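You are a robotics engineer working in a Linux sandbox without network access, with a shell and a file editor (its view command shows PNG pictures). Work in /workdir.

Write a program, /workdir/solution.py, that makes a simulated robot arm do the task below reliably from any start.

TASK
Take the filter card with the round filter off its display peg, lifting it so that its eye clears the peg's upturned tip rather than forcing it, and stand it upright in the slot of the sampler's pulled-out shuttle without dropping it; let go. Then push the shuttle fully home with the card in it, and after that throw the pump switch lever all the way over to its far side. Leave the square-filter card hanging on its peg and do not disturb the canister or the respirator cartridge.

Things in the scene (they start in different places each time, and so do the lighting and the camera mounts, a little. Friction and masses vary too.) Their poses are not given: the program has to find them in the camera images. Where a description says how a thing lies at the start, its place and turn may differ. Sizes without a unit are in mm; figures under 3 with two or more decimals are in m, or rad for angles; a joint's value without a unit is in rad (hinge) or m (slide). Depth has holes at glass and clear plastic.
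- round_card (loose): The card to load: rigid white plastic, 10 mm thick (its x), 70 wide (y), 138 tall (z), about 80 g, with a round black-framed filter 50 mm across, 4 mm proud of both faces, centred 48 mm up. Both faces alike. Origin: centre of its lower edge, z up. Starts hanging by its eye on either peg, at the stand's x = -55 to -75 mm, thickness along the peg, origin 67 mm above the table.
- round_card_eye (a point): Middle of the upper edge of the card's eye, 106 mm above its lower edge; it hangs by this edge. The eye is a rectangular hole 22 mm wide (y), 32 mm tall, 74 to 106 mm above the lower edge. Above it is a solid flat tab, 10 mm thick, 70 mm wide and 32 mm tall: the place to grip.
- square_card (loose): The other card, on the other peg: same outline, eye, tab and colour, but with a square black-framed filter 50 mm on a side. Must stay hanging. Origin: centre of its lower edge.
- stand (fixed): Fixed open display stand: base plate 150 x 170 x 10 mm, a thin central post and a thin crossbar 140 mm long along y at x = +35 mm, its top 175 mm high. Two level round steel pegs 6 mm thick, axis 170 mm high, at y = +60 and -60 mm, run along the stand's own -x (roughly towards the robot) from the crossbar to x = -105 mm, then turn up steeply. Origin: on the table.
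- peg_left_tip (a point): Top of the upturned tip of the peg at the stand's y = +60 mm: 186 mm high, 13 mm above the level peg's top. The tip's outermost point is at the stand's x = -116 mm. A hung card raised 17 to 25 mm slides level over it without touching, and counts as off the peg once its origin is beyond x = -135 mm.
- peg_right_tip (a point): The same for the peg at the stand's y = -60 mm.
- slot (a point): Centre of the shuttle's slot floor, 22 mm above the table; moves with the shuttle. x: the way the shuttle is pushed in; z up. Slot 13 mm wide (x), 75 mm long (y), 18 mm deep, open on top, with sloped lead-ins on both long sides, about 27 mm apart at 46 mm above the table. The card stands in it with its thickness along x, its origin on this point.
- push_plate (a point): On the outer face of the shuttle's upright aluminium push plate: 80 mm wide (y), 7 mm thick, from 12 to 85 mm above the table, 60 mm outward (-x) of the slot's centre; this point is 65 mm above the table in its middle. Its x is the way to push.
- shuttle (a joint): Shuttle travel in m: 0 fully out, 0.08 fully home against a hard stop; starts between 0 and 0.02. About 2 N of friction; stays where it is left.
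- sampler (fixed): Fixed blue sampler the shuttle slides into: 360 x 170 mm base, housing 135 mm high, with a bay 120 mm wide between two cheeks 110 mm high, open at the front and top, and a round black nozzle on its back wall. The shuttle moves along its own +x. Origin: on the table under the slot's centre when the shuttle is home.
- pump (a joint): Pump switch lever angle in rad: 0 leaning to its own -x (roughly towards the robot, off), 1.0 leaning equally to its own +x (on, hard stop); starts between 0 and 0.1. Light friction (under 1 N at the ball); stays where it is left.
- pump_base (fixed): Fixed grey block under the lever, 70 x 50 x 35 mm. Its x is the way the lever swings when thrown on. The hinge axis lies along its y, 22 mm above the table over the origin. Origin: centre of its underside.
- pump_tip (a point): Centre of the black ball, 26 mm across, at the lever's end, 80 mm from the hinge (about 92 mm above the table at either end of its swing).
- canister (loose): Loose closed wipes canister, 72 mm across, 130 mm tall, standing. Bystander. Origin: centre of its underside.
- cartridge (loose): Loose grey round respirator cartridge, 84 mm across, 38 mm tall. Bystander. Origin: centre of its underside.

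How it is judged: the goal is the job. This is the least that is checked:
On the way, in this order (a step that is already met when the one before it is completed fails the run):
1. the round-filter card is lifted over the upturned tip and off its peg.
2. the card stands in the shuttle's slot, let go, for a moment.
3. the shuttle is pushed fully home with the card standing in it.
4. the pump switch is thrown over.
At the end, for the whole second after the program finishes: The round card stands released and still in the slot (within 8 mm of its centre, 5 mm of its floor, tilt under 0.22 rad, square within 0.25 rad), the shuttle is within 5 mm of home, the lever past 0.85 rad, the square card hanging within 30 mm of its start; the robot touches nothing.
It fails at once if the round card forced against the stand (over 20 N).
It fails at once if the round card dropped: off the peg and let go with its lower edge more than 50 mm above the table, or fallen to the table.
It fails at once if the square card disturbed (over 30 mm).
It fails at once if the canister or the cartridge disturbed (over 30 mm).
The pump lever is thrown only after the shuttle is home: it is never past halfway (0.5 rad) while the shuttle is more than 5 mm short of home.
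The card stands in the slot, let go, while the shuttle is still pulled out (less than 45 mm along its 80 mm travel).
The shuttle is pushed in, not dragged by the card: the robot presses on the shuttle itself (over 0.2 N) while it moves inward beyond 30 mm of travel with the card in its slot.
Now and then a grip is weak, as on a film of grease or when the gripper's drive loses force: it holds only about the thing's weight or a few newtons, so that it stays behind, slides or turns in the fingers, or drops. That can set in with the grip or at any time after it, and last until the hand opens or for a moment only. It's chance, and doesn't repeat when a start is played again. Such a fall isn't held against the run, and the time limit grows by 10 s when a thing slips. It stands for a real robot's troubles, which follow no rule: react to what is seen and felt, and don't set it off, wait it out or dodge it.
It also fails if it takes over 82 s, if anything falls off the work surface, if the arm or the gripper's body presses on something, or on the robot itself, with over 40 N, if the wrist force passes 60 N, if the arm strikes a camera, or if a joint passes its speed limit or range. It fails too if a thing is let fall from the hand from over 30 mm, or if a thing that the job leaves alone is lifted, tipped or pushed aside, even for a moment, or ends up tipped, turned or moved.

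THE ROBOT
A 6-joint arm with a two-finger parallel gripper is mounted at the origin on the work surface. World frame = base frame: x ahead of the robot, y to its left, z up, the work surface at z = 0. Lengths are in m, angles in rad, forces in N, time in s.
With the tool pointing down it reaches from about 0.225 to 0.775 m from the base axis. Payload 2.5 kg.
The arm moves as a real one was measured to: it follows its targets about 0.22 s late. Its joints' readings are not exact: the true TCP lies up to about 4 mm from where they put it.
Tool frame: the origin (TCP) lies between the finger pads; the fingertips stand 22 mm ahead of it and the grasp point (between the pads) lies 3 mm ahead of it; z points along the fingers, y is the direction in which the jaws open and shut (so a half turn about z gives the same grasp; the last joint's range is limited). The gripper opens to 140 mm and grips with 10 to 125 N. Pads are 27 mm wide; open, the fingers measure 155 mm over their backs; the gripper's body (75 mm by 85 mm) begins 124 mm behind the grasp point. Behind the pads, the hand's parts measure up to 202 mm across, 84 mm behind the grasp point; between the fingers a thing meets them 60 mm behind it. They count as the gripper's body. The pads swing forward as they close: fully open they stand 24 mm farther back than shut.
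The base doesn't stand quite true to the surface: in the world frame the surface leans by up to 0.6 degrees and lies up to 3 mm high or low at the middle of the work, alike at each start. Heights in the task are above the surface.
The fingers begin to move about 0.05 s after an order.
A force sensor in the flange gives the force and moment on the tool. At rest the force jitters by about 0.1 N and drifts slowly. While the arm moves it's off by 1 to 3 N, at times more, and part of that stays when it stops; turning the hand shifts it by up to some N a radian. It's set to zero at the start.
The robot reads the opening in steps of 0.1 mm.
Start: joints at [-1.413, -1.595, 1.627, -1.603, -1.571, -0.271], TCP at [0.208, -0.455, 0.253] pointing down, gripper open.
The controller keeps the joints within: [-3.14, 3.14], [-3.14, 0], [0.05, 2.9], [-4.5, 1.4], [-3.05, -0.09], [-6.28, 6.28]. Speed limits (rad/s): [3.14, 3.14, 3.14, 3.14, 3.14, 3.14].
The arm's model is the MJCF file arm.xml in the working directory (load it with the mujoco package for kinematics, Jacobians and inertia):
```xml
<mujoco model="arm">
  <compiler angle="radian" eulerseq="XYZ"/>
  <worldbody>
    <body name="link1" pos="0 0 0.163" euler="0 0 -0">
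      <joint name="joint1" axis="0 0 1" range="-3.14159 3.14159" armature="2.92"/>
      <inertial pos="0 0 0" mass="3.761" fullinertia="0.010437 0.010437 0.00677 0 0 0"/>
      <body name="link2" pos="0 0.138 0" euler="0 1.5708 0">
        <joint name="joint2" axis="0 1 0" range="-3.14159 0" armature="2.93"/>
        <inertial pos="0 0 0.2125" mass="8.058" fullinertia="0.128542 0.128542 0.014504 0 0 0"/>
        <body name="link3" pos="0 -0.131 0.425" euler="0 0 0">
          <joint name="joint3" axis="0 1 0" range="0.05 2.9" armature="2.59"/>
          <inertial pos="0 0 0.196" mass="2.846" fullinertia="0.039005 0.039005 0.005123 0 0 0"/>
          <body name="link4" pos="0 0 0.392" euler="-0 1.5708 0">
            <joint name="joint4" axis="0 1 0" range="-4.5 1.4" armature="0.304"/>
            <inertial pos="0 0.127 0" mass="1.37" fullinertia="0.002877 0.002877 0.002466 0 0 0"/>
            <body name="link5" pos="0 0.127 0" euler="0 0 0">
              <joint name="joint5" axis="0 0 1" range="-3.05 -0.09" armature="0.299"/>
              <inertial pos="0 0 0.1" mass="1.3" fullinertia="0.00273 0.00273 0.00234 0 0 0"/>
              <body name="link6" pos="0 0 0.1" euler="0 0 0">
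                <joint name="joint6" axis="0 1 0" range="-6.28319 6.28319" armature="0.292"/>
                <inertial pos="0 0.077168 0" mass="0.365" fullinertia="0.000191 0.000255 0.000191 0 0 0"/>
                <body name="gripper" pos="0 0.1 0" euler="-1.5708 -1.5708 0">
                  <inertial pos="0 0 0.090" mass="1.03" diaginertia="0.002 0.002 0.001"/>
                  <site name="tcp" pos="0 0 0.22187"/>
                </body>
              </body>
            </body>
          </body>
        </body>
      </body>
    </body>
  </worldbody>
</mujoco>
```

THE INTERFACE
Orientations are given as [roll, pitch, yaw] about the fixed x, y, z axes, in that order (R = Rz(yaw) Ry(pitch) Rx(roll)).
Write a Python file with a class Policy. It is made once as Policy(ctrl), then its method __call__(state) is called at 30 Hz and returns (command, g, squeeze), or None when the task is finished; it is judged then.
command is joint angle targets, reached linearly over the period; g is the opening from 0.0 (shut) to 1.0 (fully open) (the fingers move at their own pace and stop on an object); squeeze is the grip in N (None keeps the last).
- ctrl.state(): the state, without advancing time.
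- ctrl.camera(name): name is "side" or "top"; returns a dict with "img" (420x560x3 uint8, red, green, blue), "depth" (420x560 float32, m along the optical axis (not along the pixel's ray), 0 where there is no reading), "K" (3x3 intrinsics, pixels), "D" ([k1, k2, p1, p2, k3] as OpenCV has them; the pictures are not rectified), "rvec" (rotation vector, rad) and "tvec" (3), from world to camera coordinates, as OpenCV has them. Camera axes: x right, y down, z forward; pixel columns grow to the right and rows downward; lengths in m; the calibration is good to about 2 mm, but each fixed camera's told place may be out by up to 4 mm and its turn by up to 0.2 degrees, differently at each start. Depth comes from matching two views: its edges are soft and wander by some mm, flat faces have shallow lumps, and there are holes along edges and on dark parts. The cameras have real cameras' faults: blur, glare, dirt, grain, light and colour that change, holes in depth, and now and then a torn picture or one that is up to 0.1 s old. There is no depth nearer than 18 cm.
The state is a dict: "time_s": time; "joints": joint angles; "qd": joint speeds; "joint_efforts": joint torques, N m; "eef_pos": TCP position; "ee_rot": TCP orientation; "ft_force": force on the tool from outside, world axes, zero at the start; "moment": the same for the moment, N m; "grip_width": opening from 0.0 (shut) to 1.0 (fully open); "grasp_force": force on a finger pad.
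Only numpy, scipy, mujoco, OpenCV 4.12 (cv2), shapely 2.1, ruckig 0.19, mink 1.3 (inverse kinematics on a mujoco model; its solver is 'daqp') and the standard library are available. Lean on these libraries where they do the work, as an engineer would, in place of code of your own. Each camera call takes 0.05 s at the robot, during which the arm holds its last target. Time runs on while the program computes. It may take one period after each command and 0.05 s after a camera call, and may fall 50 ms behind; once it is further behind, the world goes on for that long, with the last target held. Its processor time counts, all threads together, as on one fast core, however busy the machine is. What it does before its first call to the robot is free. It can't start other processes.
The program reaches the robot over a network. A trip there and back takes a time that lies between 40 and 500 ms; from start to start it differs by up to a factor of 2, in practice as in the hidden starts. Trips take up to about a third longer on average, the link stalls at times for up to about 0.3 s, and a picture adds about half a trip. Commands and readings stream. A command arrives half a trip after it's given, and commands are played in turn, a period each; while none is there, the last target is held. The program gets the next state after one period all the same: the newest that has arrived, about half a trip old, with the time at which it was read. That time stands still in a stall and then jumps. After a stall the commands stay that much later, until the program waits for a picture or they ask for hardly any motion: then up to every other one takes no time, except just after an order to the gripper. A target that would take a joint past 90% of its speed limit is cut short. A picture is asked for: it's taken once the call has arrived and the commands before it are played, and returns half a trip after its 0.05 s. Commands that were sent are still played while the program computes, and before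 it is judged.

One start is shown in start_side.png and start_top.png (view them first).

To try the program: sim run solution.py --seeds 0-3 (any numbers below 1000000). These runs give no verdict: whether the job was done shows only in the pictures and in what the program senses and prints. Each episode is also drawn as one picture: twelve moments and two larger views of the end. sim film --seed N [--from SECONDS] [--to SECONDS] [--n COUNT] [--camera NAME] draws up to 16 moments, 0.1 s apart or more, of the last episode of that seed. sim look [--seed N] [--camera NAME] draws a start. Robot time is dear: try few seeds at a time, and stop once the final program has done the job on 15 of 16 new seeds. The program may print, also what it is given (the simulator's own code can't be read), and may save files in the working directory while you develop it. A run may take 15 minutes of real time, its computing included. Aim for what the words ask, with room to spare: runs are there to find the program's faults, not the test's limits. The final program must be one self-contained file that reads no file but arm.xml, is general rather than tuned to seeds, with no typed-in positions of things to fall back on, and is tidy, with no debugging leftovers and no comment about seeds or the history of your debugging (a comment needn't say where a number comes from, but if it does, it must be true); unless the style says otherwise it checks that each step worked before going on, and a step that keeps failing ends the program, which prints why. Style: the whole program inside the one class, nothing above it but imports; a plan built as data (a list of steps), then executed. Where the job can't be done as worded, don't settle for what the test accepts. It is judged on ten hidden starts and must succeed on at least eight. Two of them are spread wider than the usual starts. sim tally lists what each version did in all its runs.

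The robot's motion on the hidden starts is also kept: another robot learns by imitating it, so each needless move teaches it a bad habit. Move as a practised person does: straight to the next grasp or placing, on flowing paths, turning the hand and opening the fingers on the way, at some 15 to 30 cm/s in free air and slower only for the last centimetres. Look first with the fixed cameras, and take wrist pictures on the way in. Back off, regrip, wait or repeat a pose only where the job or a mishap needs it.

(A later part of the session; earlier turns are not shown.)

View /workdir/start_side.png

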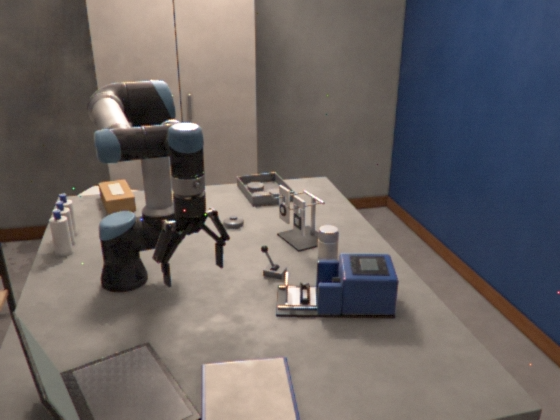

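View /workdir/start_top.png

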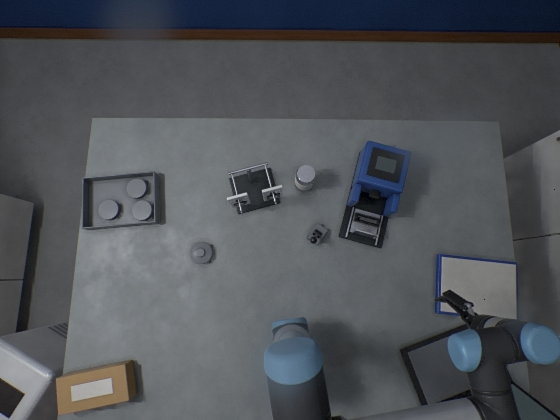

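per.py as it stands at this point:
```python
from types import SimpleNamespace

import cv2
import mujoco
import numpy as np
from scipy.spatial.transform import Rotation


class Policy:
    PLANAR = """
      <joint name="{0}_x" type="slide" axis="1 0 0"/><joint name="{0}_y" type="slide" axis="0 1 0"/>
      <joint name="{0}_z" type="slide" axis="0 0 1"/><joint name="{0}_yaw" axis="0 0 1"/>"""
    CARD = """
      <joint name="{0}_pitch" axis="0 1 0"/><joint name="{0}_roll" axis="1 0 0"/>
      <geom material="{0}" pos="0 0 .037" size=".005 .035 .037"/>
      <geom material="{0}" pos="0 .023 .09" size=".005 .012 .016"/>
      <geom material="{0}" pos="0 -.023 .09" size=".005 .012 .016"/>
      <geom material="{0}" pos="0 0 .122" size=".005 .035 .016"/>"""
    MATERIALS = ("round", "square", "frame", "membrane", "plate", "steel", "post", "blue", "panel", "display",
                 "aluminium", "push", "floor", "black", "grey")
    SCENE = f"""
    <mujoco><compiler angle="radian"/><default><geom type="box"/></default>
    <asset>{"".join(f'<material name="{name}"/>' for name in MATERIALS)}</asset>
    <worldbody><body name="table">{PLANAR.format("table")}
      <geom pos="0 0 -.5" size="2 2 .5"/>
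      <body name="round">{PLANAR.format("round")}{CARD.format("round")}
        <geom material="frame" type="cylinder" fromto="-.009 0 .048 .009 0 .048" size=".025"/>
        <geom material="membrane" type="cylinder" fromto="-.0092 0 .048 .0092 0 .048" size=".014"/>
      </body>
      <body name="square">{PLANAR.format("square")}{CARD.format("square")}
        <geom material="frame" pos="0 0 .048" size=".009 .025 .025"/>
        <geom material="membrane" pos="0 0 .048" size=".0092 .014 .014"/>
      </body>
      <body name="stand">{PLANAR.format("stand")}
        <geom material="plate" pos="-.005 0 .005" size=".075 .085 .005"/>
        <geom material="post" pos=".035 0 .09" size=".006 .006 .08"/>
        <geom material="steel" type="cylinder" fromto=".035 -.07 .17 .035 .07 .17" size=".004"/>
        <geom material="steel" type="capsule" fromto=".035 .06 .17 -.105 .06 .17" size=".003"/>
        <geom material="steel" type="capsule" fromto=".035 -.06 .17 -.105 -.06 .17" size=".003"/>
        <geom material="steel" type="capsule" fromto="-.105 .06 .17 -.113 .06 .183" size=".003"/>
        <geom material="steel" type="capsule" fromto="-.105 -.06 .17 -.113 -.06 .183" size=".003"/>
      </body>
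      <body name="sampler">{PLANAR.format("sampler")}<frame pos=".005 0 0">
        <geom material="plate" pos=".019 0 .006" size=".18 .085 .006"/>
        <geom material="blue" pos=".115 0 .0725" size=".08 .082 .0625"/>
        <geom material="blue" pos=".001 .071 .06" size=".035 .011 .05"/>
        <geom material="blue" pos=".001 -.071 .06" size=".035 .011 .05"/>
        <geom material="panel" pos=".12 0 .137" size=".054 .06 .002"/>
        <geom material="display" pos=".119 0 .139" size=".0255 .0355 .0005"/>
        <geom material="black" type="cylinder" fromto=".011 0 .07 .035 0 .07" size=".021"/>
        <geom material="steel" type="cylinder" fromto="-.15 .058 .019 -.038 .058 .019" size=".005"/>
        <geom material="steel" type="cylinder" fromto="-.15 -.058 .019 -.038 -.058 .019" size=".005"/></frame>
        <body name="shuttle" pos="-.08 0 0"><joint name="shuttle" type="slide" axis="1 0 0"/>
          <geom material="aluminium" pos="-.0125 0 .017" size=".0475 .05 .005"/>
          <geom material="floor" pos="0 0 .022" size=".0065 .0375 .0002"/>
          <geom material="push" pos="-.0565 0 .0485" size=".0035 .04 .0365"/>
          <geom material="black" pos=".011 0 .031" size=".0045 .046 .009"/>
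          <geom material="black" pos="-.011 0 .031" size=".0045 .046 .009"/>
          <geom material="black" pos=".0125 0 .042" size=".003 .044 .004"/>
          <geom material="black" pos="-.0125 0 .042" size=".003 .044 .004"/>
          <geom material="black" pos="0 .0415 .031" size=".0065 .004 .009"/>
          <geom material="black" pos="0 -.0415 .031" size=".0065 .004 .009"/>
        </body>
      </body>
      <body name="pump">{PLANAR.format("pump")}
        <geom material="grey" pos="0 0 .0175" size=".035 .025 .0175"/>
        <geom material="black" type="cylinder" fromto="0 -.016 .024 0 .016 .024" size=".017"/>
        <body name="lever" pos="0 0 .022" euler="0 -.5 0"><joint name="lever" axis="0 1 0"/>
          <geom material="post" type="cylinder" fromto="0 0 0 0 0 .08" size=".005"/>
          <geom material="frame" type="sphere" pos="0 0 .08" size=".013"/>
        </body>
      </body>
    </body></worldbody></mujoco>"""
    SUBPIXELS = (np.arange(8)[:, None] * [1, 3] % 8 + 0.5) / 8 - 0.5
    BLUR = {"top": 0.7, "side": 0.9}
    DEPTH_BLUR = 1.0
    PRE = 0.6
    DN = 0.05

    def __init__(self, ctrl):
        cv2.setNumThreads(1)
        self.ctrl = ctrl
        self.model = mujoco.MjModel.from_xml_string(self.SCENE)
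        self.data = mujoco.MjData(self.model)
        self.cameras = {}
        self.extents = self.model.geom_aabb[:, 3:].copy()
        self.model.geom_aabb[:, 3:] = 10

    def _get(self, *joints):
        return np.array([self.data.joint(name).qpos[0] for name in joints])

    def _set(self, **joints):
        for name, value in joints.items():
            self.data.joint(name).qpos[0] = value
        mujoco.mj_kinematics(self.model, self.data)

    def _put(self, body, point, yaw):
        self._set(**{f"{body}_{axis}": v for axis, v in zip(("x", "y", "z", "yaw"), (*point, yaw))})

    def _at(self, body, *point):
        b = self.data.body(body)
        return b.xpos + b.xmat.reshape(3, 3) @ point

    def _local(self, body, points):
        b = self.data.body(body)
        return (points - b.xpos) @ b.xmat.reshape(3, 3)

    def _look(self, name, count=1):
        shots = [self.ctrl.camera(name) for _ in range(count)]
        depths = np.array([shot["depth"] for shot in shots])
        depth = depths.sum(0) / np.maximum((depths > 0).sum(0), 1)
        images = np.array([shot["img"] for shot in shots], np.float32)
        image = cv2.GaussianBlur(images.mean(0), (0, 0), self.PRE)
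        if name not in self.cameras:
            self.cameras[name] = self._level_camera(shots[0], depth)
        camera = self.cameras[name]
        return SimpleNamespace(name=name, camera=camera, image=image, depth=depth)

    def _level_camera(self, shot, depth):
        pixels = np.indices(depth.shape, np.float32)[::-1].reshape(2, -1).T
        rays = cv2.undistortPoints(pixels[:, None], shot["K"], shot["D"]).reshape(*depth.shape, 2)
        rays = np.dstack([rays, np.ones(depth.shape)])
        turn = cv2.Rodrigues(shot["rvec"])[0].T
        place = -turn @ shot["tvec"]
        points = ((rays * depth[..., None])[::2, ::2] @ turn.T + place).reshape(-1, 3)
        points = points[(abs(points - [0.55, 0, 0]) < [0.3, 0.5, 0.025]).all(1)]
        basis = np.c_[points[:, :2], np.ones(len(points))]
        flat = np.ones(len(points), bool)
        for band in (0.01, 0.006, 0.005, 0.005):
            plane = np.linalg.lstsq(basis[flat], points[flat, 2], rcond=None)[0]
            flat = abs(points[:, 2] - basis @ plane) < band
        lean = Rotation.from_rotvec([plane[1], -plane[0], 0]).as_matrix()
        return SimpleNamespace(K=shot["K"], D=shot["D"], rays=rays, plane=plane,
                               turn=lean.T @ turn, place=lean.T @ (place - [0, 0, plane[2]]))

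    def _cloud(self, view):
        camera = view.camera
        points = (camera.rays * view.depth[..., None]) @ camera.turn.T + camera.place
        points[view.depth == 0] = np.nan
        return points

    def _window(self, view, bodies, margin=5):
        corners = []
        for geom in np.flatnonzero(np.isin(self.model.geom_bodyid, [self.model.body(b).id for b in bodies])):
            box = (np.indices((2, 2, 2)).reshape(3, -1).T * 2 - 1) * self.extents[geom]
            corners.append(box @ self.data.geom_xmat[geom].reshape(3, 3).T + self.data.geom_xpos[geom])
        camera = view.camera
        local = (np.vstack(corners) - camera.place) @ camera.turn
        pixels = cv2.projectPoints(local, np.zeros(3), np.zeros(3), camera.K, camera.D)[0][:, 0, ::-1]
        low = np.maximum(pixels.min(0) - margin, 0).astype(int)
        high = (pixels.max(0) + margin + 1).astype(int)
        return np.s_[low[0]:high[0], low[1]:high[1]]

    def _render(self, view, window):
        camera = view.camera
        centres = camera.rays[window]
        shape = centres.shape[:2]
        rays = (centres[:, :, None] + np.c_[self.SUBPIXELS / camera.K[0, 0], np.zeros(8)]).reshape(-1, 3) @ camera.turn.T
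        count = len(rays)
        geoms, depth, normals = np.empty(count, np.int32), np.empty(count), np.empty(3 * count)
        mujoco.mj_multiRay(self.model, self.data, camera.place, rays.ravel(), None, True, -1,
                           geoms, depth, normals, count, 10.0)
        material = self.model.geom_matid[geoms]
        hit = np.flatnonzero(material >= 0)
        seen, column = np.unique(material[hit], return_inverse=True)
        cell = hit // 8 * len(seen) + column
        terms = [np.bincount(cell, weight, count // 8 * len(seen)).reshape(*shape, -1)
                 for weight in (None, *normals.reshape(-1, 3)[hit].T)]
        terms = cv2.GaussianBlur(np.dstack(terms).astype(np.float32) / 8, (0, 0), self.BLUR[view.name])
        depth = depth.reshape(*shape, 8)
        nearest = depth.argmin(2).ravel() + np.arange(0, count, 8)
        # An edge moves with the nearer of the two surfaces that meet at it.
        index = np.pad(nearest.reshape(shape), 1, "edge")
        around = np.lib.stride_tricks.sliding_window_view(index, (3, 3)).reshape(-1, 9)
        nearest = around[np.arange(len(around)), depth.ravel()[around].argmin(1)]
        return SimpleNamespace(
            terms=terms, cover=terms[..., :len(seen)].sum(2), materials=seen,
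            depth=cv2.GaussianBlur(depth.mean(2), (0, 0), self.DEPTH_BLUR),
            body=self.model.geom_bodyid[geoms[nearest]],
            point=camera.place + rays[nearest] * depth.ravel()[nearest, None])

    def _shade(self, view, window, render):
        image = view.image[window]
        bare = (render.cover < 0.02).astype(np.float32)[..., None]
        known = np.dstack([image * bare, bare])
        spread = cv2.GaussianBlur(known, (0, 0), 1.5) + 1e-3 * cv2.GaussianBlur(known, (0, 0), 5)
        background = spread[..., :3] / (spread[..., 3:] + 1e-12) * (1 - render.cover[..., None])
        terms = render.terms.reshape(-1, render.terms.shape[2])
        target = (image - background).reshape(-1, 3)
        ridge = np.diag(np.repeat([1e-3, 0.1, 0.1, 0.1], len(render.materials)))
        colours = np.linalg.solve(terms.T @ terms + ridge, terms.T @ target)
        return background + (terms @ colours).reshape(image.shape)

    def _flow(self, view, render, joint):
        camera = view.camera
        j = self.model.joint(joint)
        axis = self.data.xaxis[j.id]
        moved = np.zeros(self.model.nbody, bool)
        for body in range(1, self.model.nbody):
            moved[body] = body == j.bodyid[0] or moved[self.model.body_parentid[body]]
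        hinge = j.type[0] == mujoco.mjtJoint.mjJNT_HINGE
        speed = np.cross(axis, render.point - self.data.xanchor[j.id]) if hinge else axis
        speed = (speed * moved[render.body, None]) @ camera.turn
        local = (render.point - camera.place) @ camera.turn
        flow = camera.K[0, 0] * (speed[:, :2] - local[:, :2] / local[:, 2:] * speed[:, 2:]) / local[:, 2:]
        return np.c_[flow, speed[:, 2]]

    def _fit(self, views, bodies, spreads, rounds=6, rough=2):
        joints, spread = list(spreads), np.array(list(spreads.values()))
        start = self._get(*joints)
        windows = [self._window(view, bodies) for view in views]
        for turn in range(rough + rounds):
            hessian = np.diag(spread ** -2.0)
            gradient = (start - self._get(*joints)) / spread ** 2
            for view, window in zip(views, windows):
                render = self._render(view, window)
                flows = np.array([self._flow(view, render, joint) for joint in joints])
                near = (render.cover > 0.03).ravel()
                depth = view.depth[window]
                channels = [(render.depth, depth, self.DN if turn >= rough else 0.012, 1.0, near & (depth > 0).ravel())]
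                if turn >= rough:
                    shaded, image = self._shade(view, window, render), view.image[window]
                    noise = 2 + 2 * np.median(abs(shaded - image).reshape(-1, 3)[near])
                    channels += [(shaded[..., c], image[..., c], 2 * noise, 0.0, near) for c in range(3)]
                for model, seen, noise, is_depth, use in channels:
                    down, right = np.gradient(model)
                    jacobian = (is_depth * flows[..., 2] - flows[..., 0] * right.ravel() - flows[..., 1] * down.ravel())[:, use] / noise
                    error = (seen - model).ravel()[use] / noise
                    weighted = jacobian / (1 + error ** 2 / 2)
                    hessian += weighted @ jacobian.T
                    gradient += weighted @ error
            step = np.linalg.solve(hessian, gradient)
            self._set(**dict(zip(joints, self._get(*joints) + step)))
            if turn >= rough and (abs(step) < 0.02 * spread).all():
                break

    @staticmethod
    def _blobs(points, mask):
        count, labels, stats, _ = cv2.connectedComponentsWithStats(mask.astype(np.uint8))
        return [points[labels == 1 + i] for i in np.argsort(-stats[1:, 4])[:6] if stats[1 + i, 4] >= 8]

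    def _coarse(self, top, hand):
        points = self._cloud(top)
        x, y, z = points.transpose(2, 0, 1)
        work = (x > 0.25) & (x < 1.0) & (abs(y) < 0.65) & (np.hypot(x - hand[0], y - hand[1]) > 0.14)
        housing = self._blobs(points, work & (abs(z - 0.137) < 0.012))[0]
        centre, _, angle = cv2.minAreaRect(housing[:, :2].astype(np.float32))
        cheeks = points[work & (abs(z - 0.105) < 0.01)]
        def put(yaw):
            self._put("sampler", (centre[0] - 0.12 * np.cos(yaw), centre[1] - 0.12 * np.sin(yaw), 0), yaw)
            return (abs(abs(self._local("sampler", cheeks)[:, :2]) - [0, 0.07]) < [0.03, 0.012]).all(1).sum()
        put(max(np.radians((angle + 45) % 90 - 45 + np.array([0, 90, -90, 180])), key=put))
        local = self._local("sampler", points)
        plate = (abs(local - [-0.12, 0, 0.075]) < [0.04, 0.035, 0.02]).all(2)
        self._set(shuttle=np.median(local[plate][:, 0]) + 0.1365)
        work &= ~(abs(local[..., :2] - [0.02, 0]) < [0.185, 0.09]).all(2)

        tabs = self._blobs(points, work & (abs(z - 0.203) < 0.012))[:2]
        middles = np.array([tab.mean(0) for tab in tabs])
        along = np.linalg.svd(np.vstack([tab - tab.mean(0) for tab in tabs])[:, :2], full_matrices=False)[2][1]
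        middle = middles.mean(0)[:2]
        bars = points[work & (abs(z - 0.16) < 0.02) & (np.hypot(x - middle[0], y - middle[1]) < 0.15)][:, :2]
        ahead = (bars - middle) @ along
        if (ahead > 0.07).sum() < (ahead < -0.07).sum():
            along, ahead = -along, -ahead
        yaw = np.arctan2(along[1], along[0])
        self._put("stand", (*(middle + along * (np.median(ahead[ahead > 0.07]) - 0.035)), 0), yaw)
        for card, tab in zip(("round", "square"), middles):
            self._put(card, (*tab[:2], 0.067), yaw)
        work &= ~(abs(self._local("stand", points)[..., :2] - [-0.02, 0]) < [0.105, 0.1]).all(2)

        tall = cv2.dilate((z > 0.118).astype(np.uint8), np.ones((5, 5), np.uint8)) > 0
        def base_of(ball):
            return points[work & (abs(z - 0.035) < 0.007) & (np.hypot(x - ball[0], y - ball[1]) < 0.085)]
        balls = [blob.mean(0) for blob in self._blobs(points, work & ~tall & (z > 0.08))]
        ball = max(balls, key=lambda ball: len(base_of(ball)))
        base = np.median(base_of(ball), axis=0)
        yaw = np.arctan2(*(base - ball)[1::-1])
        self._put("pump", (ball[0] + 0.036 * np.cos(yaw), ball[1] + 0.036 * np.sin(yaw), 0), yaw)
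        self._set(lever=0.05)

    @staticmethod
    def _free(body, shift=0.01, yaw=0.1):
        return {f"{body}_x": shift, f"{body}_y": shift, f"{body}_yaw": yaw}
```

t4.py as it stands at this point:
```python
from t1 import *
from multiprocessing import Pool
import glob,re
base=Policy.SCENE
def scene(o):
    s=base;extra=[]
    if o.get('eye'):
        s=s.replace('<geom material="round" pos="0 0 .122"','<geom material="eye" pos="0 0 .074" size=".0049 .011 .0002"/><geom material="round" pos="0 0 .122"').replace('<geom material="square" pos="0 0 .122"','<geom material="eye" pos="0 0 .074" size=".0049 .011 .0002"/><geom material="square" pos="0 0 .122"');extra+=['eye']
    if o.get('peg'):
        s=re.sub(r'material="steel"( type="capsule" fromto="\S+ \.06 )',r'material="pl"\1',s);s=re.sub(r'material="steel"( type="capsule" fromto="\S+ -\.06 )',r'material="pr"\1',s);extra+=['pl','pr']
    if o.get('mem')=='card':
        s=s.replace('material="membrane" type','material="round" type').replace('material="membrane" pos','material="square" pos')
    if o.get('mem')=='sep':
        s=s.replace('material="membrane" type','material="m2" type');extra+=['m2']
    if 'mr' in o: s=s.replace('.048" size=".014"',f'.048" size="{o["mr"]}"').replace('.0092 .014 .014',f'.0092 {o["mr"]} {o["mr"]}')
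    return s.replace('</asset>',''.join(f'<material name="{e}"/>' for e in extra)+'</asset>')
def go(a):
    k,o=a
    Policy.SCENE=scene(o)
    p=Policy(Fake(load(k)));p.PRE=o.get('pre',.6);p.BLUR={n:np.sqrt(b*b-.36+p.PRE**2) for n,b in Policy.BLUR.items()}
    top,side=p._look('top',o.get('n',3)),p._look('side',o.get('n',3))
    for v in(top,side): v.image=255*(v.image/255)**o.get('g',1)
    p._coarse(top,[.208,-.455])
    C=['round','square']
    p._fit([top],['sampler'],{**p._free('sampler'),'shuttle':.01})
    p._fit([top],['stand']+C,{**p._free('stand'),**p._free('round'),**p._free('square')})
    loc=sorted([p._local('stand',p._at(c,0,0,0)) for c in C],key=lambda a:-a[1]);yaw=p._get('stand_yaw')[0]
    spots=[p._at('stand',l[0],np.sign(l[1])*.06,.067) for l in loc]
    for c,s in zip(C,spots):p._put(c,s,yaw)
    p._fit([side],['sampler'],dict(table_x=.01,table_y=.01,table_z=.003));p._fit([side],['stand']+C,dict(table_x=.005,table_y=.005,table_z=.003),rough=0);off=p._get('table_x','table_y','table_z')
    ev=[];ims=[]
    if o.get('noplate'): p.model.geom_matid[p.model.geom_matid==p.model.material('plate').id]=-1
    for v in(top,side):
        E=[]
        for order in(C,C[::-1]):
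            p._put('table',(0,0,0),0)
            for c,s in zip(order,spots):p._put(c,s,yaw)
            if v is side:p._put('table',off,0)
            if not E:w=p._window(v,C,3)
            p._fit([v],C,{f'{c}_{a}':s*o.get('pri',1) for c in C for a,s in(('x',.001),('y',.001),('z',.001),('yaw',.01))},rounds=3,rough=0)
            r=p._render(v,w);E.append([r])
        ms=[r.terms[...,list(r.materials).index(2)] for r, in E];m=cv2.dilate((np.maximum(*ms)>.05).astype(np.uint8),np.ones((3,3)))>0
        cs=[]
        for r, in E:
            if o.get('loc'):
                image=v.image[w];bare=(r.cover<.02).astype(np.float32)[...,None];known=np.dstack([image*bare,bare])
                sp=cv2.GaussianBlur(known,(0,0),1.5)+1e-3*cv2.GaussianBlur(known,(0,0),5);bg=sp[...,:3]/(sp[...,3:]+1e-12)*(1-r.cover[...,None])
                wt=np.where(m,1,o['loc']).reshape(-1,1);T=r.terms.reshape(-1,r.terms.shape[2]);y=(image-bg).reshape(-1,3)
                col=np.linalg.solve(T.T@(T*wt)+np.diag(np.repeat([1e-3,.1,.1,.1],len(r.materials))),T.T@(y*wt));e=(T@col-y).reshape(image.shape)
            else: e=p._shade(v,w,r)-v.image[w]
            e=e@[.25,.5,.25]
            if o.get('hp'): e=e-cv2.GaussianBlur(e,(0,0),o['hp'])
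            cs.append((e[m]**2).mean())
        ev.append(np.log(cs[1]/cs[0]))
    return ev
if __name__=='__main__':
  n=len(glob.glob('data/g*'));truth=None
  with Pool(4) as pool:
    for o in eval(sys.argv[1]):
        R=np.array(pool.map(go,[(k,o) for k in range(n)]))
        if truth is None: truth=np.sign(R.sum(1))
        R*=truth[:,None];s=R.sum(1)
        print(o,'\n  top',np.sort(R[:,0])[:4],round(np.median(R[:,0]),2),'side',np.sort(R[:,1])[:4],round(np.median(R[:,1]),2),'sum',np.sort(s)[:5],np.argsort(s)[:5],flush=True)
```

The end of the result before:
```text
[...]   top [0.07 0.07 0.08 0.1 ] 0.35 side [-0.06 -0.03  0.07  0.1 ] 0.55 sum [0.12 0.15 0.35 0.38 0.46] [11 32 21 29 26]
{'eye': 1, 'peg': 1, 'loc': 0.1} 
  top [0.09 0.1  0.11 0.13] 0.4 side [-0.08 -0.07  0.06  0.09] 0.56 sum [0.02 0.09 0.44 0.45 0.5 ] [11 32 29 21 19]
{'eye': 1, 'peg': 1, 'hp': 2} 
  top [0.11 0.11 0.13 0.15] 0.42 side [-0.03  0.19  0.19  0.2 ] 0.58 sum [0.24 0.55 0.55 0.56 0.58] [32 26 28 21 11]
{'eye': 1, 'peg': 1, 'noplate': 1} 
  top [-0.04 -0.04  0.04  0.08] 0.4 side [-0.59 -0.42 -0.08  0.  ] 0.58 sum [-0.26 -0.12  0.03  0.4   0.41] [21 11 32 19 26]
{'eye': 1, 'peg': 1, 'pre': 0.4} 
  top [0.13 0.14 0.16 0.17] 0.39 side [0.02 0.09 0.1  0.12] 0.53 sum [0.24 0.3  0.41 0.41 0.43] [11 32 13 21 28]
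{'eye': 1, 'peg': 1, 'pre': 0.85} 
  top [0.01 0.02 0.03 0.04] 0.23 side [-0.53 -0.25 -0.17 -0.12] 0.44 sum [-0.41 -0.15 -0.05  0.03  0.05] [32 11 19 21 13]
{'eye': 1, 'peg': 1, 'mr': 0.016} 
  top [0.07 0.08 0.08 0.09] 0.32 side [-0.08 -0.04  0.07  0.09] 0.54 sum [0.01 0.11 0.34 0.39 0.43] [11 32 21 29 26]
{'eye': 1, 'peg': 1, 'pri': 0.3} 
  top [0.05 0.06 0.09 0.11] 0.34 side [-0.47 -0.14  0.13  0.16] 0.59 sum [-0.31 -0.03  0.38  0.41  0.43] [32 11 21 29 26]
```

```bash
cd /workdir; OPENBLAS_NUM_THREADS=1 python t4.py "[dict(eye=1,hp=2,pre=.4),dict(eye=1,hp=1.2,pre=.4),dict(eye=1,hp=1.2,pre=.6),dict(eye=1,hp=1.5,pre=.4,peg=1,mem='sep'),dict(eye=1,hp=1.5,pre=.3),dict(eye=1,hp=1.5,pre=.4,pri=2),dict(eye=1,hp=1.5,pre=.4,n=2),dict(eye=1,hp=1.5,pre=.4,n=4),dict(eye=1,hp=1.5,pre=.4,n=1),dict(eye=1,hp=1.5,pre=.4,loc=.2)]"
```

```text
{'eye': 1, 'hp': 2, 'pre': 0.4} 
  top [0.15 0.17 0.19 0.2 ] 0.43 side [0.12 0.16 0.2  0.22] 0.54 sum [0.36 0.46 0.5  0.54 0.6 ] [28 13 32  4 21]
{'eye': 1, 'hp': 1.2, 'pre': 0.4} 
  top [0.13 0.18 0.2  0.2 ] 0.43 side [0.15 0.17 0.19 0.25] 0.5 sum [0.41 0.5  0.55 0.59 0.6 ] [28 13 32 14 34]
{'eye': 1, 'hp': 1.2, 'pre': 0.6} 
  top [0.12 0.14 0.15 0.16] 0.42 side [-0.01  0.18  0.19  0.24] 0.58 sum [0.34 0.44 0.58 0.59 0.62] [32 28  4 34 29]
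{'eye': 1, 'hp': 1.5, 'pre': 0.4, 'peg': 1, 'mem': 'sep'} 
  top [0.13 0.17 0.18 0.2 ] 0.46 side [0.16 0.17 0.22 0.22] 0.52 sum [0.44 0.46 0.48 0.58 0.62] [28 13 32 34 14]
{'eye': 1, 'hp': 1.5, 'pre': 0.3} 
  top [0.19 0.19 0.21 0.21] 0.48 side [0.13 0.19 0.2  0.24] 0.53 sum [0.37 0.59 0.61 0.62 0.68] [28 13 32 34  4]
{'eye': 1, 'hp': 1.5, 'pre': 0.4, 'pri': 2} 
  top [0.12 0.17 0.18 0.22] 0.42 side [0.13 0.15 0.18 0.21] 0.5 sum [0.37 0.44 0.54 0.56 0.59] [28 13 11 32  4]
{'eye': 1, 'hp': 1.5, 'pre': 0.4, 'n': 2} 
  top [0.14 0.17 0.17 0.2 ] 0.41 side [0.11 0.14 0.19 0.23] 0.53 sum [0.37 0.46 0.52 0.6  0.61] [28 13 32 34  4]
{'eye': 1, 'hp': 1.5, 'pre': 0.4, 'n': 4} 
  top [0.14 0.17 0.18 0.19] 0.44 side [0.17 0.17 0.22 0.22] 0.52 sum [0.46 0.47 0.54 0.56 0.6 ] [28 13 32  4 11]
{'eye': 1, 'hp': 1.5, 'pre': 0.4, 'n': 1} 
  top [-0.07 -0.02 -0.02  0.13] 0.42 side [-0.04  0.07  0.08  0.19] 0.51 sum [-0.11  0.05  0.06  0.48  0.54] [11  9 28 13  4]
{'eye': 1, 'hp': 1.5, 'pre': 0.4, 'loc': 0.2} 
  top [0.16 0.21 0.21 0.26] 0.49 side [0.14 0.16 0.24 0.24] 0.53 sum [0.5  0.53 0.57 0.66 0.68] [28 13 32 34  4]
```

```bash
cd /workdir; python - <<'E'
s=open('per.py').read()
s=s.replace('''      <geom material="{0}" pos="0 0 .122"''','''      <geom material="eye" pos="0 0 .074" size=".0049 .011 .0002"/>
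      <geom material="{0}" pos="0 0 .122"''').replace('"frame", "membrane"','"frame", "eye", "membrane"')
s=s.replace('"top": 0.7, "side": 0.9','"top": 0.5, "side": 0.75').replace("PRE = 0.6","PRE = 0.35")
open('per.py','w').write(s)
s=s.replace("import mujoco\n","import mink\nimport mujoco\n").replace("from types","from collections import deque\nfrom types")
s=s.replace('''        self.model.geom_aabb[:, 3:] = 10
''','''        self.model.geom_aabb[:, 3:] = 10
        self.arm = mink.Configuration(mujoco.MjModel.from_xml_path("arm.xml"))
        self.task = mink.FrameTask("tcp", "site", 1.0, 1.0)
        self.state = ctrl.state()
        self.arm.update(self.state["joints"])
        self.opening, self.squeeze = 0.14, 20.0
        self.run = self._go()

    def __call__(self, state):
        self.state = state
        return next(self.run, None)
''')
s+='''
    PERIOD = 1 / 30
    DOWN = Rotation.from_euler("xyz", [np.pi, 0, -np.pi / 2])
    WINDOW = np.hanning(13)[1:-1] / np.hanning(13).sum()

    def _survey(self):
        top, side = self._look("top", 3), self._look("side", 3)
        self._coarse(top, self.state["eef_pos"])
        C = ("round", "square")
        self._fit([top], ["sampler"], {**self._free("sampler"), "shuttle": 0.01})
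        self._fit([top], ["stand", *C], {**self._free("stand"), **self._free("round"), **self._free("square")})
        self._fit([top], ["pump", "lever"], {**self._free("pump", yaw=0.3), "lever": 0.1})
        yaw, = self._get("stand_yaw")
        hung = [self._local("stand", self._at(c, 0, 0, 0)) for c in C]
        spots = [self._at("stand", x, np.sign(y) * 0.06, 0.067) for x, y, _ in hung]
        shift = dict(table_x=0.01, table_y=0.01, table_z=0.003)
        self._fit([side], ["sampler"], shift)
        self.off = self._get(*shift)
        self._fit([side], ["stand", *C], shift, rough=0)
        off = self._get(*shift)
        ev = []
        for v in (top, side):
            E = []
            for order in (C, C[::-1]):
                self._put("table", off if v is side else (0, 0, 0), 0)
                for c, s in zip(order, spots):
                    self._put(c, s, yaw)
                if not E:
                    w = self._window(v, C, 3)
                self._fit([v], C, {f"{c}_{a}": s for c in C for a, s in (("x", .001), ("y", .001), ("z", .001), ("yaw", .01))}, rounds=3, rough=0)
                r = self._render(v, w)
                e = (self._shade(v, w, r) - v.image[w]) @ [.25, .5, .25]
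                E.append((e - cv2.GaussianBlur(e, (0, 0), 1.5), r.terms[..., list(r.materials).index(2)]))
            m = cv2.dilate((np.maximum(E[0][1], E[1][1]) > .05).astype(np.uint8), np.ones((3, 3))) > 0
            ev.append(np.log((E[1][0][m] ** 2).mean() / (E[0][0][m] ** 2).mean()))
        self._put("table", (0, 0, 0), 0)
        for c, s in zip(C if sum(ev) > 0 else C[::-1], spots):
            self._put(c, s, yaw)
        plane = (top.camera.plane + side.camera.plane) / 2
        self.lean = Rotation.from_rotvec([plane[1], -plane[0], 0])
        self.origin = np.array([*(self.off[:2] / 3), plane[2]])
        print("ev", ev, "off", self.off, "shuttle", self._get("shuttle"))

    def _hand(self):
        turn = self.lean.inv() * Rotation.from_euler("xyz", self.state["ee_rot"])
        return self.lean.inv().apply(self.state["eef_pos"] - self.origin) + turn.apply([0, 0, 0.022])

    def _tick(self):
        self.trail.append(self.goal.copy())
        pose = self.WINDOW @ np.array(self.trail)
        turn = self.lean * Rotation.from_euler("ZYZ", pose[3:]) * self.DOWN
        tcp = self.origin + self.lean.apply(pose[:3]) - turn.apply([0, 0, 0.022])
        self.task.set_target(mink.SE3.from_rotation_and_translation(mink.SO3.from_matrix(turn.as_matrix()), tcp))
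        for _ in range(2):
            self.arm.integrate_inplace(mink.solve_ik(self.arm, [self.task], 1.0, "daqp", damping=1e-6), 1.0)
        return self.arm.q.copy(), self.opening / 0.14, self.squeeze

    def _glide(self, point, speed, angles=None, until=None):
        start = self.goal.copy()
        end = np.r_[point, start[3:] if angles is None else angles]
        seconds = max(np.linalg.norm((end - start)[:3]) / speed, np.linalg.norm((end - start)[3:]) / 1.2)
        count = max(1, round(seconds / self.PERIOD))
        for i in range(count):
            if until and until():
                return True
            self.goal = start + (end - start) * (i + 1) / count
            yield self._tick()
        return False

    def _settle(self, until=None):
        for i in range(45):
            if until and until():
                return True
            if i >= len(self.WINDOW) and np.linalg.norm(self._hand() - self.goal[:3]) < 0.001:
                break
            yield self._tick()
        return False

    def _halt(self):
        self.goal[:3] = self._hand()
        self.trail.extend([self.goal.copy()] * len(self.WINDOW))

    def _pause(self, seconds):
        for _ in range(round(seconds / self.PERIOD)):
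            yield self._tick()

    def _feel(self, direction, limit):
        zero = self.state["ft_force"].copy()
        return lambda: (zero - self.state["ft_force"]) @ direction > limit

    def mark(self, s):
        print(s, round(self.state["time_s"], 2), np.round(self._hand() * 1e3, 1), np.round(self.goal[:3] * 1e3, 1), np.round(self.state["ft_force"], 2), round(self.state["grip_width"] * 140, 1))

    def _go(self):
        self._survey()
        self.goal = np.r_[self._hand(), self.state["ee_rot"][2] + np.pi / 2, 0, 0]
        self.trail = deque([self.goal.copy()] * len(self.WINDOW), len(self.WINDOW))
        yaw, = self._get("stand_yaw")
        self.opening = 0.04
        yield from self._glide(self._at("round", 0, 0, 0.185), 0.3, (yaw, 0, 0))
        yield from self._glide(self._at("round", 0, 0, 0.115), 0.12)
        yield from self._settle()
        self.mark("at card")
        self.opening = 0
        yield from self._pause(0.9)
        self.mark("closed")
        x, y, z = self._local("stand", self.goal[:3])
        yield from self._glide(self._at("stand", x, y, z + 0.021), 0.06)
        yield from self._settle()
        yield from self._pause(0.3)
        self.mark("lifted")
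        self._look("side"); self._look("top")
        yield from self._glide(self._at("stand", -0.145, y, z + 0.021), 0.07)
        yield from self._glide(self._at("stand", -0.16, y - 0.01, z + 0.07), 0.18)
        yield from self._glide(self._at("stand", -0.16, -0.14, z + 0.08), 0.25)
        yaw, = self._get("sampler_yaw")
        yield from self._glide(self._at("shuttle", 0, 0, 0.115 + 0.135), 0.28, (yaw, 0, 0))
        yield from self._glide(self._at("shuttle", 0, 0, 0.115 + 0.06), 0.15)
        yield from self._settle()
        yield from self._pause(0.3)
        self.mark("hover")
        self._look("side", 2); self._look("top", 2)
        felt = self._feel([0, 0, -1], 4)
        if (yield from self._glide(self._at("shuttle", 0, 0, 0.115 + 0.018), 0.025, until=felt)) or (yield from self._settle(felt)):
            self._halt()
        self.mark("down")
        yield from self._pause(0.4)
        self.mark("down2")
        self.opening = 0.035
        yield from self._pause(0.4)
        yield from self._glide(self._at("shuttle", 0, 0, 0.185), 0.15)
        self.opening = 0.0
        yield from self._glide(self._at("shuttle", -0.085, 0, 0.18), 0.2, (yaw, -0.15, 0))
        yield from self._glide(self._at("shuttle", -0.085, 0, 0.06), 0.2, (yaw, -0.3, 0))
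        yield from self._settle()
        self.mark("behind")
        self._look("side", 2); self._look("top", 2)
        felt = self._feel([np.cos(yaw), np.sin(yaw), 0], 7)
        if (yield from self._glide(self._at("sampler", -0.085, 0, 0.06), 0.07, until=felt)) or (yield from self._glide(self._at("sampler", -0.055, 0, 0.06), 0.015, until=felt)):
            self._halt()
        self.mark("home")
        print(self._local("sampler", self._hand()))
        yield from self._glide(self._at("sampler", -0.095, 0, 0.075), 0.12)
        yield from self._glide(self._at("sampler", -0.11, 0, 0.145), 0.2)
        yaw, = self._get("pump_yaw")
        yield from self._glide(self._at("pump", -0.08, 0, 0.135), 0.25, (yaw, 0, 0))
        yield from self._glide(self._at("pump", -0.075, 0, 0.08), 0.15)
        yield from self._settle()
        self.mark("pump")
        self._look("side", 2); self._look("top", 2)
        felt = self._feel([np.cos(yaw), np.sin(yaw), 0], 5)
        if (yield from self._glide(self._at("pump", 0.003, 0, 0.08), 0.07, until=felt)) or (yield from self._glide(self._at("pump", 0.03, 0, 0.08), 0.015, until=felt)):
            self._halt()
        self.mark("thrown")
        print(self._local("pump", self._hand()))
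        yield from self._glide(self._at("pump", -0.01, 0, 0.09), 0.1)
        yield from self._glide(self._at("pump", -0.06, 0, 0.17), 0.2)
        yield from self._settle()
        self._look("side", 2); self._look("top", 2)
'''
open('v1.py','w').write(s)
E
cat > logger.txt <<'E'

_Base = Policy
import pickle, os, time
class _Ctrl:
    def __init__(s, c, log): s.c, s.log = c, log
    def state(s): return s.c.state()
    def camera(s, n):
        r = s.c.camera(n); s.log['pics'].append((n, len(s.log['st']), r)); return r
class Policy(_Base):
    def __init__(s, ctrl):
        s.log = dict(pics=[], st=[], cmd=[], goal=[], cpu=[])
        super().__init__(_Ctrl(ctrl, s.log))
        s.file = 'runs/r%03d.pkl' % len(os.listdir('runs')); print(s.file)
    def __call__(s, st):
        s.log['st'].append(st); t = time.process_time()
        try: r = super().__call__(st)
        except Exception:
            s.save(); raise
        s.log['cmd'].append(r); s.log['cpu'].append(time.process_time() - t); s.log['goal'].append(np.copy(getattr(s, 'goal', np.zeros(6))))
        if r is None: s.save()
        return r
    def save(s):
        s.log.update(q=s.data.qpos.copy(), origin=s.origin, lean=s.lean.as_rotvec()); pickle.dump(s.log, open(s.file, 'wb'))
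E
mkdir -p runs; cat v1.py logger.txt > dev.py; python -m py_compile dev.py && sim run dev.py --seeds 0-1; ls pics
```

```text
seed 0: stopped at 18.24 s: the force at the wrist passed 60 N (18.24 s, 0.5 s of it while the program computed)
  peaks (forces smoothed over 0.04 s; joint_speed as a share of its limit): {'wrist_N': 62.54, 'joint_speed': 0.32}
  printed:
    runs/r000.pkl
    ev [np.float64(-0.7287841890457788), np.float64(-0.45330127611280835)] off [-0.00372391 -0.00036274 -0.0019406 ] shuttle [0.01028927]
    at card 5.62 [542.4 276.  182.6] [542.4 276.  182. ] [ 1.6  -0.58 -0.38] 40.1
    closed 6.53 [542.4 276.  182.1] [542.4 276.  182. ] [ 1.97 -0.91  0.3 ] 9.0
    lifted 7.83 [542.4 276.  202.9] [542.4 276.  203. ] [ 2.81 -0.15 -1.82] 9.0
    hover 13.25 [ 549.6 -262.8  175. ] [ 549.6 -262.9  175. ] [ 1.91 -1.   -0.44] 9.0
    down 15.98 [ 549.7 -262.8  138.7] [ 549.7 -262.8  138.7] [ 1.    3.54 15.49] 9.0
    down2 16.38 [ 550.3 -263.2  138.7] [ 549.7 -262.8  138.7] [ 1.57 -0.83  5.81] 9.0
seed 1: stopped at 15.67 s: the force at the wrist passed 60 N (15.67 s, 0.67 s of it while the program computed)
  peaks (forces smoothed over 0.04 s; joint_speed as a share of its limit): {'wrist_N': 61.73, 'joint_speed': 0.3}
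  printed:
    runs/r000.pkl
    ev [np.float64(-0.81504824850476), np.float64(-0.9873612963058953)] off [ 0.00038301 -0.01813471 -0.00311182] shuttle [0.00769438]
    at card 5.01 [554.9 116.9 182.8] [554.9 116.9 182. ] [0.01 0.04 0.24] 40.1
    closed 5.9 [555.  116.9 182.1] [554.9 116.9 182. ] [0.23 0.82 2.29] 9.0
    lifted 7.17 [554.9 116.9 202.9] [554.9 116.9 203. ] [ 0.88  0.61 -0.82] 9.0
    hover 11.82 [ 531.3 -305.8  175. ] [ 531.3 -305.8  175. ] [-1.82 -0.62 -0.76] 9.0
    down 13.61 [ 531.7 -306.1  155.9] [ 531.7 -306.1  155.9] [-0.62 -0.95  9.16] 9.0
    down2 14.01 [ 531.8 -306.1  154.9] [ 531.7 -306.1  155.9] [-1.   -0.35 -0.98] 9.0
seed 0 drawn, picture: /workdir/pics/film_48_0.png
seed 1 drawn, picture: /workdir/pics/film_48_1.png
2 run
H.png
HS.png
S.png
T.png
film_48_0.png
film_48_1.png
```

View /workdir/pics/film_48_0.png

```bash
cd /workdir; sim film --seed 0 --from 16.2 --to 18.3 --n 12 --camera side; sim film --seed 0 --camera xx
```

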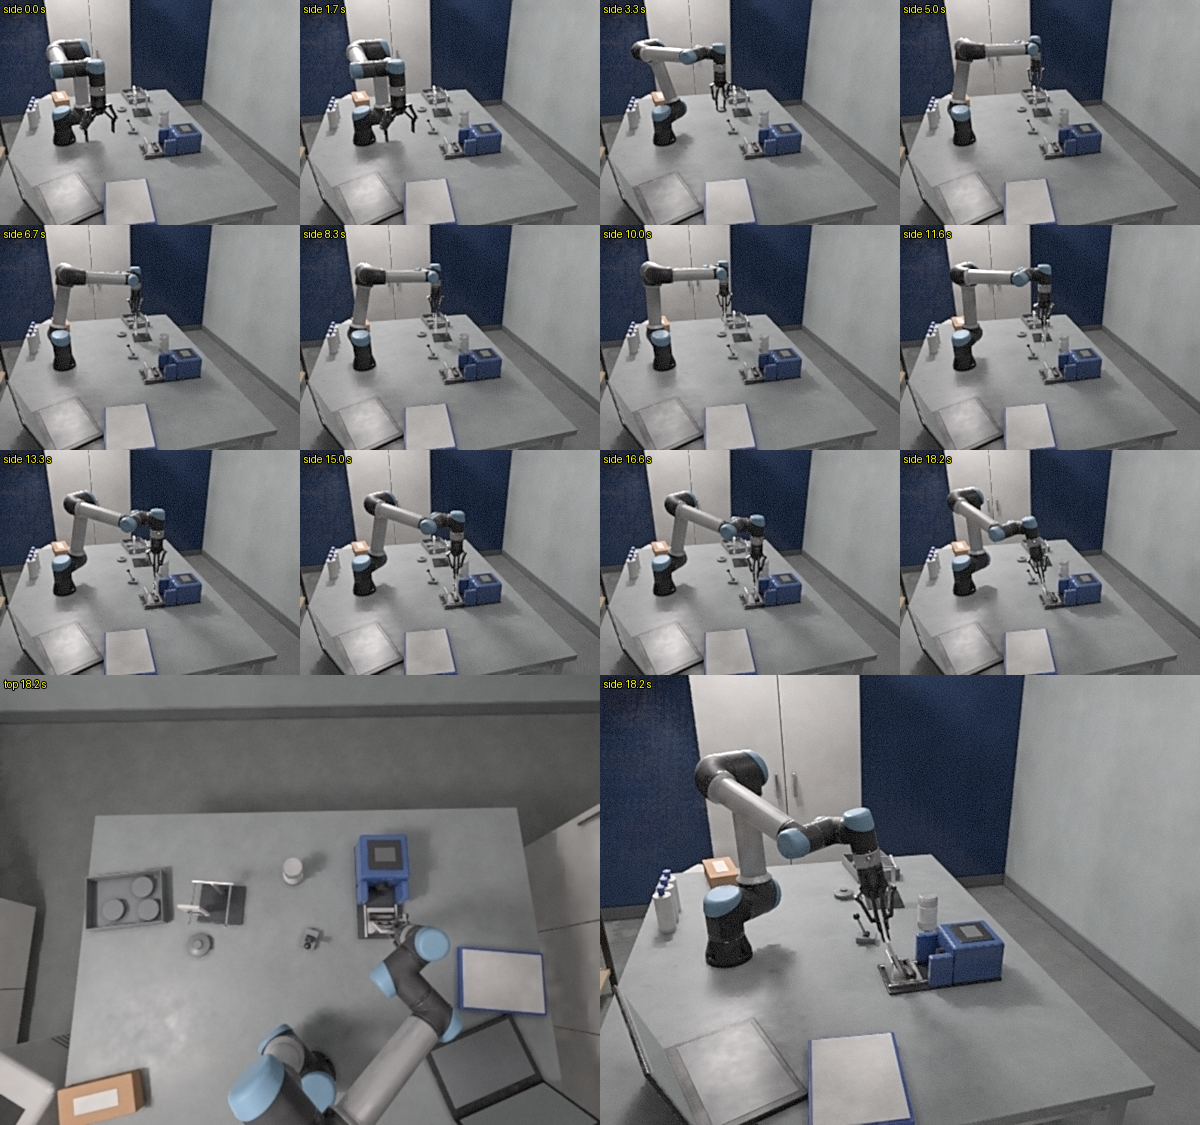

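```text
picture: /workdir/pics/part_0_0.png
refused: cameras: side, top
```

View /workdir/pics/part_0_0.png

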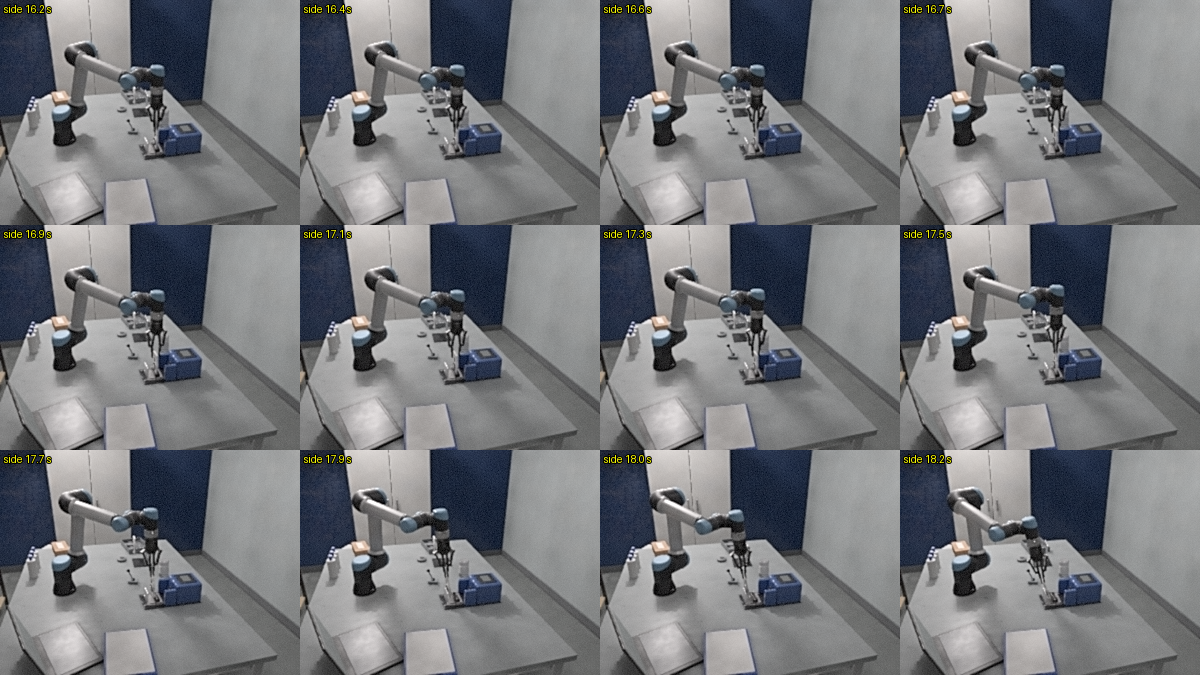

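```bash
cd /workdir; cat > logger.txt <<'E'

_Base = Policy
import pickle, os, time
class _Ctrl:
    def __init__(s, c, f): s.c, s.f = c, f
    def state(s): return s.c.state()
    def camera(s, n):
        r = s.c.camera(n); pickle.dump(('pic', n, r), s.f); return r
class Policy(_Base):
    def __init__(s, ctrl):
        name = 'runs/r%03d.pkl' % len(os.listdir('runs')); print(name)
        s._f = open(name, 'wb')
        super().__init__(_Ctrl(ctrl, s._f))
    def __call__(s, st):
        t = time.process_time(); pickle.dump(('st', st), s._f)
        r = super().__call__(st)
        pickle.dump(('cmd', r, np.copy(s.goal), time.process_time() - t, s.data.qpos.copy(), s.origin.copy(), s.lean.as_rotvec()), s._f); s._f.flush()
        return r
E
python - <<'E'
s=open('v1.py').read()
s=s.replace('''        self.opening = 0.0
        yield from self._glide(self._at("shuttle", -0.085, 0, 0.18), 0.2, (yaw, -0.15, 0))
''','''        yield from self._glide(self._at("shuttle", -0.085, 0, 0.18), 0.2, (yaw, -0.15, 0))
        yield from self._pause(0.3)
        self.opening = 0.0
''')
s=s.replace('''        self.mark("down2")
''','''        self.mark("down2")
        for dy in (0.004, -0.004):
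            if self._local("shuttle", self.goal[:3])[2] < 0.148: break
            yield from self._glide(self._at("shuttle", 0, dy, 0.115 + 0.046), 0.02)
            yield from self._settle()
            felt = self._feel([0, 0, -1], 4)
            if (yield from self._glide(self._at("shuttle", 0, dy, 0.115 + 0.018), 0.025, until=felt)) or (yield from self._settle(felt)):
                self._halt()
            yield from self._pause(0.4)
            self.mark(f"retry {dy}")
''')
open('v1.py','w').write(s)
E
cat v1.py logger.txt > dev.py; python -m py_compile dev.py && sim run dev.py --seeds 0-2
```

```text
seed 0: stopped at 23.07 s: the force at the wrist passed 60 N (23.07 s, 0.53 s of it while the program computed)
  peaks (forces smoothed over 0.04 s; joint_speed as a share of its limit): {'wrist_N': 61.06, 'joint_speed': 0.32}
  printed:
    runs/r001.pkl
    ev [np.float64(-0.7287841890457788), np.float64(-0.45330127611280835)] off [-0.00372391 -0.00036274 -0.0019406 ] shuttle [0.01028927]
    at card 5.62 [542.4 276.  182.8] [542.4 276.  182. ] [ 1.55 -0.51 -0.43] 40.1
    closed 6.53 [542.4 276.  182.1] [542.4 276.  182. ] [ 1.94 -0.88  0.43] 9.0
    lifted 7.83 [542.4 276.  202.9] [542.4 276.  203. ] [ 2.81 -0.15 -1.8 ] 9.0
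    hover 13.25 [ 549.6 -262.8  175. ] [ 549.6 -262.9  175. ] [ 1.91 -1.   -0.44] 9.0
    down 15.98 [ 549.7 -262.8  138.7] [ 549.7 -262.8  138.7] [ 0.98  3.53 15.55] 9.0
    down2 16.38 [ 550.3 -263.2  138.7] [ 549.7 -262.8  138.7] [ 1.57 -0.81  5.85] 9.0
    behind 19.25 [ 464.6 -261.6   61. ] [ 464.6 -261.5   60. ] [1.38 0.15 0.79] 0.0
    home 22.78 [ 551.2 -263.    60. ] [ 551.2 -263.    60. ] [-7.53  2.07  7.96] -0.0
    [-6.81072409e-02 -5.64232842e-05  5.99985211e-02]
seed 1: ran (32.14 s, 0.75 s of it while the program computed)
  peaks (forces smoothed over 0.04 s; joint_speed as a share of its limit): {'wrist_N': 40.91, 'joint_speed': 0.27}
  printed:
    runs/r000.pkl
    ev [np.float64(-0.81504824850476), np.float64(-0.9873612963058953)] off [ 0.00038301 -0.01813471 -0.00311182] shuttle [0.00769438]
    at card 5.09 [554.9 116.9 182.8] [554.9 116.9 182. ] [0.05 0.56 0.66] 40.1
    closed 5.99 [555.  116.9 182. ] [554.9 116.9 182. ] [0.03 0.49 1.1 ] 9.5
    lifted 7.26 [554.9 116.9 202.9] [554.9 116.9 203. ] [ 0.55  0.23 -0.82] 9.5
    hover 11.9 [ 531.3 -305.8  175. ] [ 531.3 -305.8  175. ] [-2.12 -0.45 -0.79] 9.5
    down 13.76 [ 531.8 -306.1  154.2] [ 531.8 -306.1  154.2] [ 0.38 -0.39  3.68] 9.1
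    down2 14.16 [ 531.8 -306.   153.2] [ 531.8 -306.1  154.2] [-1.22  0.07 -0.2 ] 9.1
    retry 0.004 16.26 [ 533.3 -303.2  153.4] [ 533.  -302.4  153.8] [-1.68 -2.65  5.5 ] 9.1
    retry -0.004 18.42 [ 530.4 -309.7  153.5] [ 530.3 -309.7  154.7] [-1.53 -0.57 -0.21] 9.1
    behind 21.09 [ 451.3 -277.3   61. ] [ 451.3 -277.3   60. ] [-2.35 -0.7   0.39] 0.0
    home 24.61 [ 539.5 -308.8   60. ] [ 539.5 -308.8   60. ] [-12.59   5.65  10.05] -0.0
    [-6.35937331e-02 -9.87165061e-05  6.00429814e-02]
    pump 27.11 [ 431.4 -121.6   80.8] [ 431.5 -121.6   80. ] [-1.29 -0.85  0.35] -0.0
    thrown 28.84 [ 479.3 -130.7   80.4] [ 479.3 -130.7   80.4] [-6.18  1.45 12.04] -0.0
    [-0.02627839 -0.00021434  0.08040733]
seed 2: ran (33.8 s, 0.61 s of it while the program computed)
  peaks (forces smoothed over 0.04 s; joint_speed as a share of its limit): {'wrist_N': 50.39, 'joint_speed': 0.33}
  printed:
    runs/r002.pkl
    ev [np.float64(-0.3067058899332539), np.float64(-0.34040032198128517)] off [-0.00143032  0.00584169 -0.00207322] shuttle [0.01297712]
    at card 5.08 [492.  183.8 182.8] [492.  183.8 182. ] [ 0.05 -0.68 -0.47] 40.1
    closed 5.98 [492.1 183.8 182.1] [492.  183.8 182. ] [-1.23 -0.76  2.1 ] 9.0
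    lifted 7.25 [492.  183.8 202.9] [492.  183.8 203. ] [-1.1  -0.72 -1.11] 9.0
    hover 12.43 [ 515.  -354.6  175. ] [ 515.1 -354.6  175. ] [ 0.27 -0.61 -1.16] 8.7
    down 13.99 [ 514.8 -354.7  160.3] [ 514.8 -354.7  160.3] [-3.11 -0.29  2.85] 8.7
    down2 14.38 [ 514.7 -355.   159.4] [ 514.8 -354.7  160.3] [-0.42 -2.16 -1.33] 8.7
    retry 0.004 15.89 [ 514.8 -350.8  159.4] [ 514.9 -350.6  159.8] [-1.11 -0.58  0.25] 8.7
    retry -0.004 18.48 [ 516.1 -358.8  141.6] [ 515.  -358.6  141.9] [ 0.58  1.25 10.22] 8.7
    behind 21.39 [ 430.1 -357.6   61. ] [ 430.1 -357.6   60. ] [-0.1  -0.89 -0.16] 0.0
    home 24.3 [ 510.8 -354.9   60.1] [ 510.8 -354.9   60.1] [-14.17   2.95  11.63] -0.0
    [-0.07125885 -0.0001639   0.06005342]
    pump 27.23 [524.4 -71.7  80.9] [524.5 -71.7  80. ] [ 0.16 -0.81 -0.07] 0.0
    thrown 30.26 [610.4 -41.8  79.7] [610.4 -41.8  79.7] [-7.14 -2.43  1.18] -0.0
    [1.58819057e-02 1.79305789e-05 7.96934977e-02]
seed 0 drawn, picture: /workdir/pics/film_51_0.png
seed 1 drawn, picture: /workdir/pics/film_51_1.png
seed 2 drawn, picture: /workdir/pics/film_51_2.png
3 run
```

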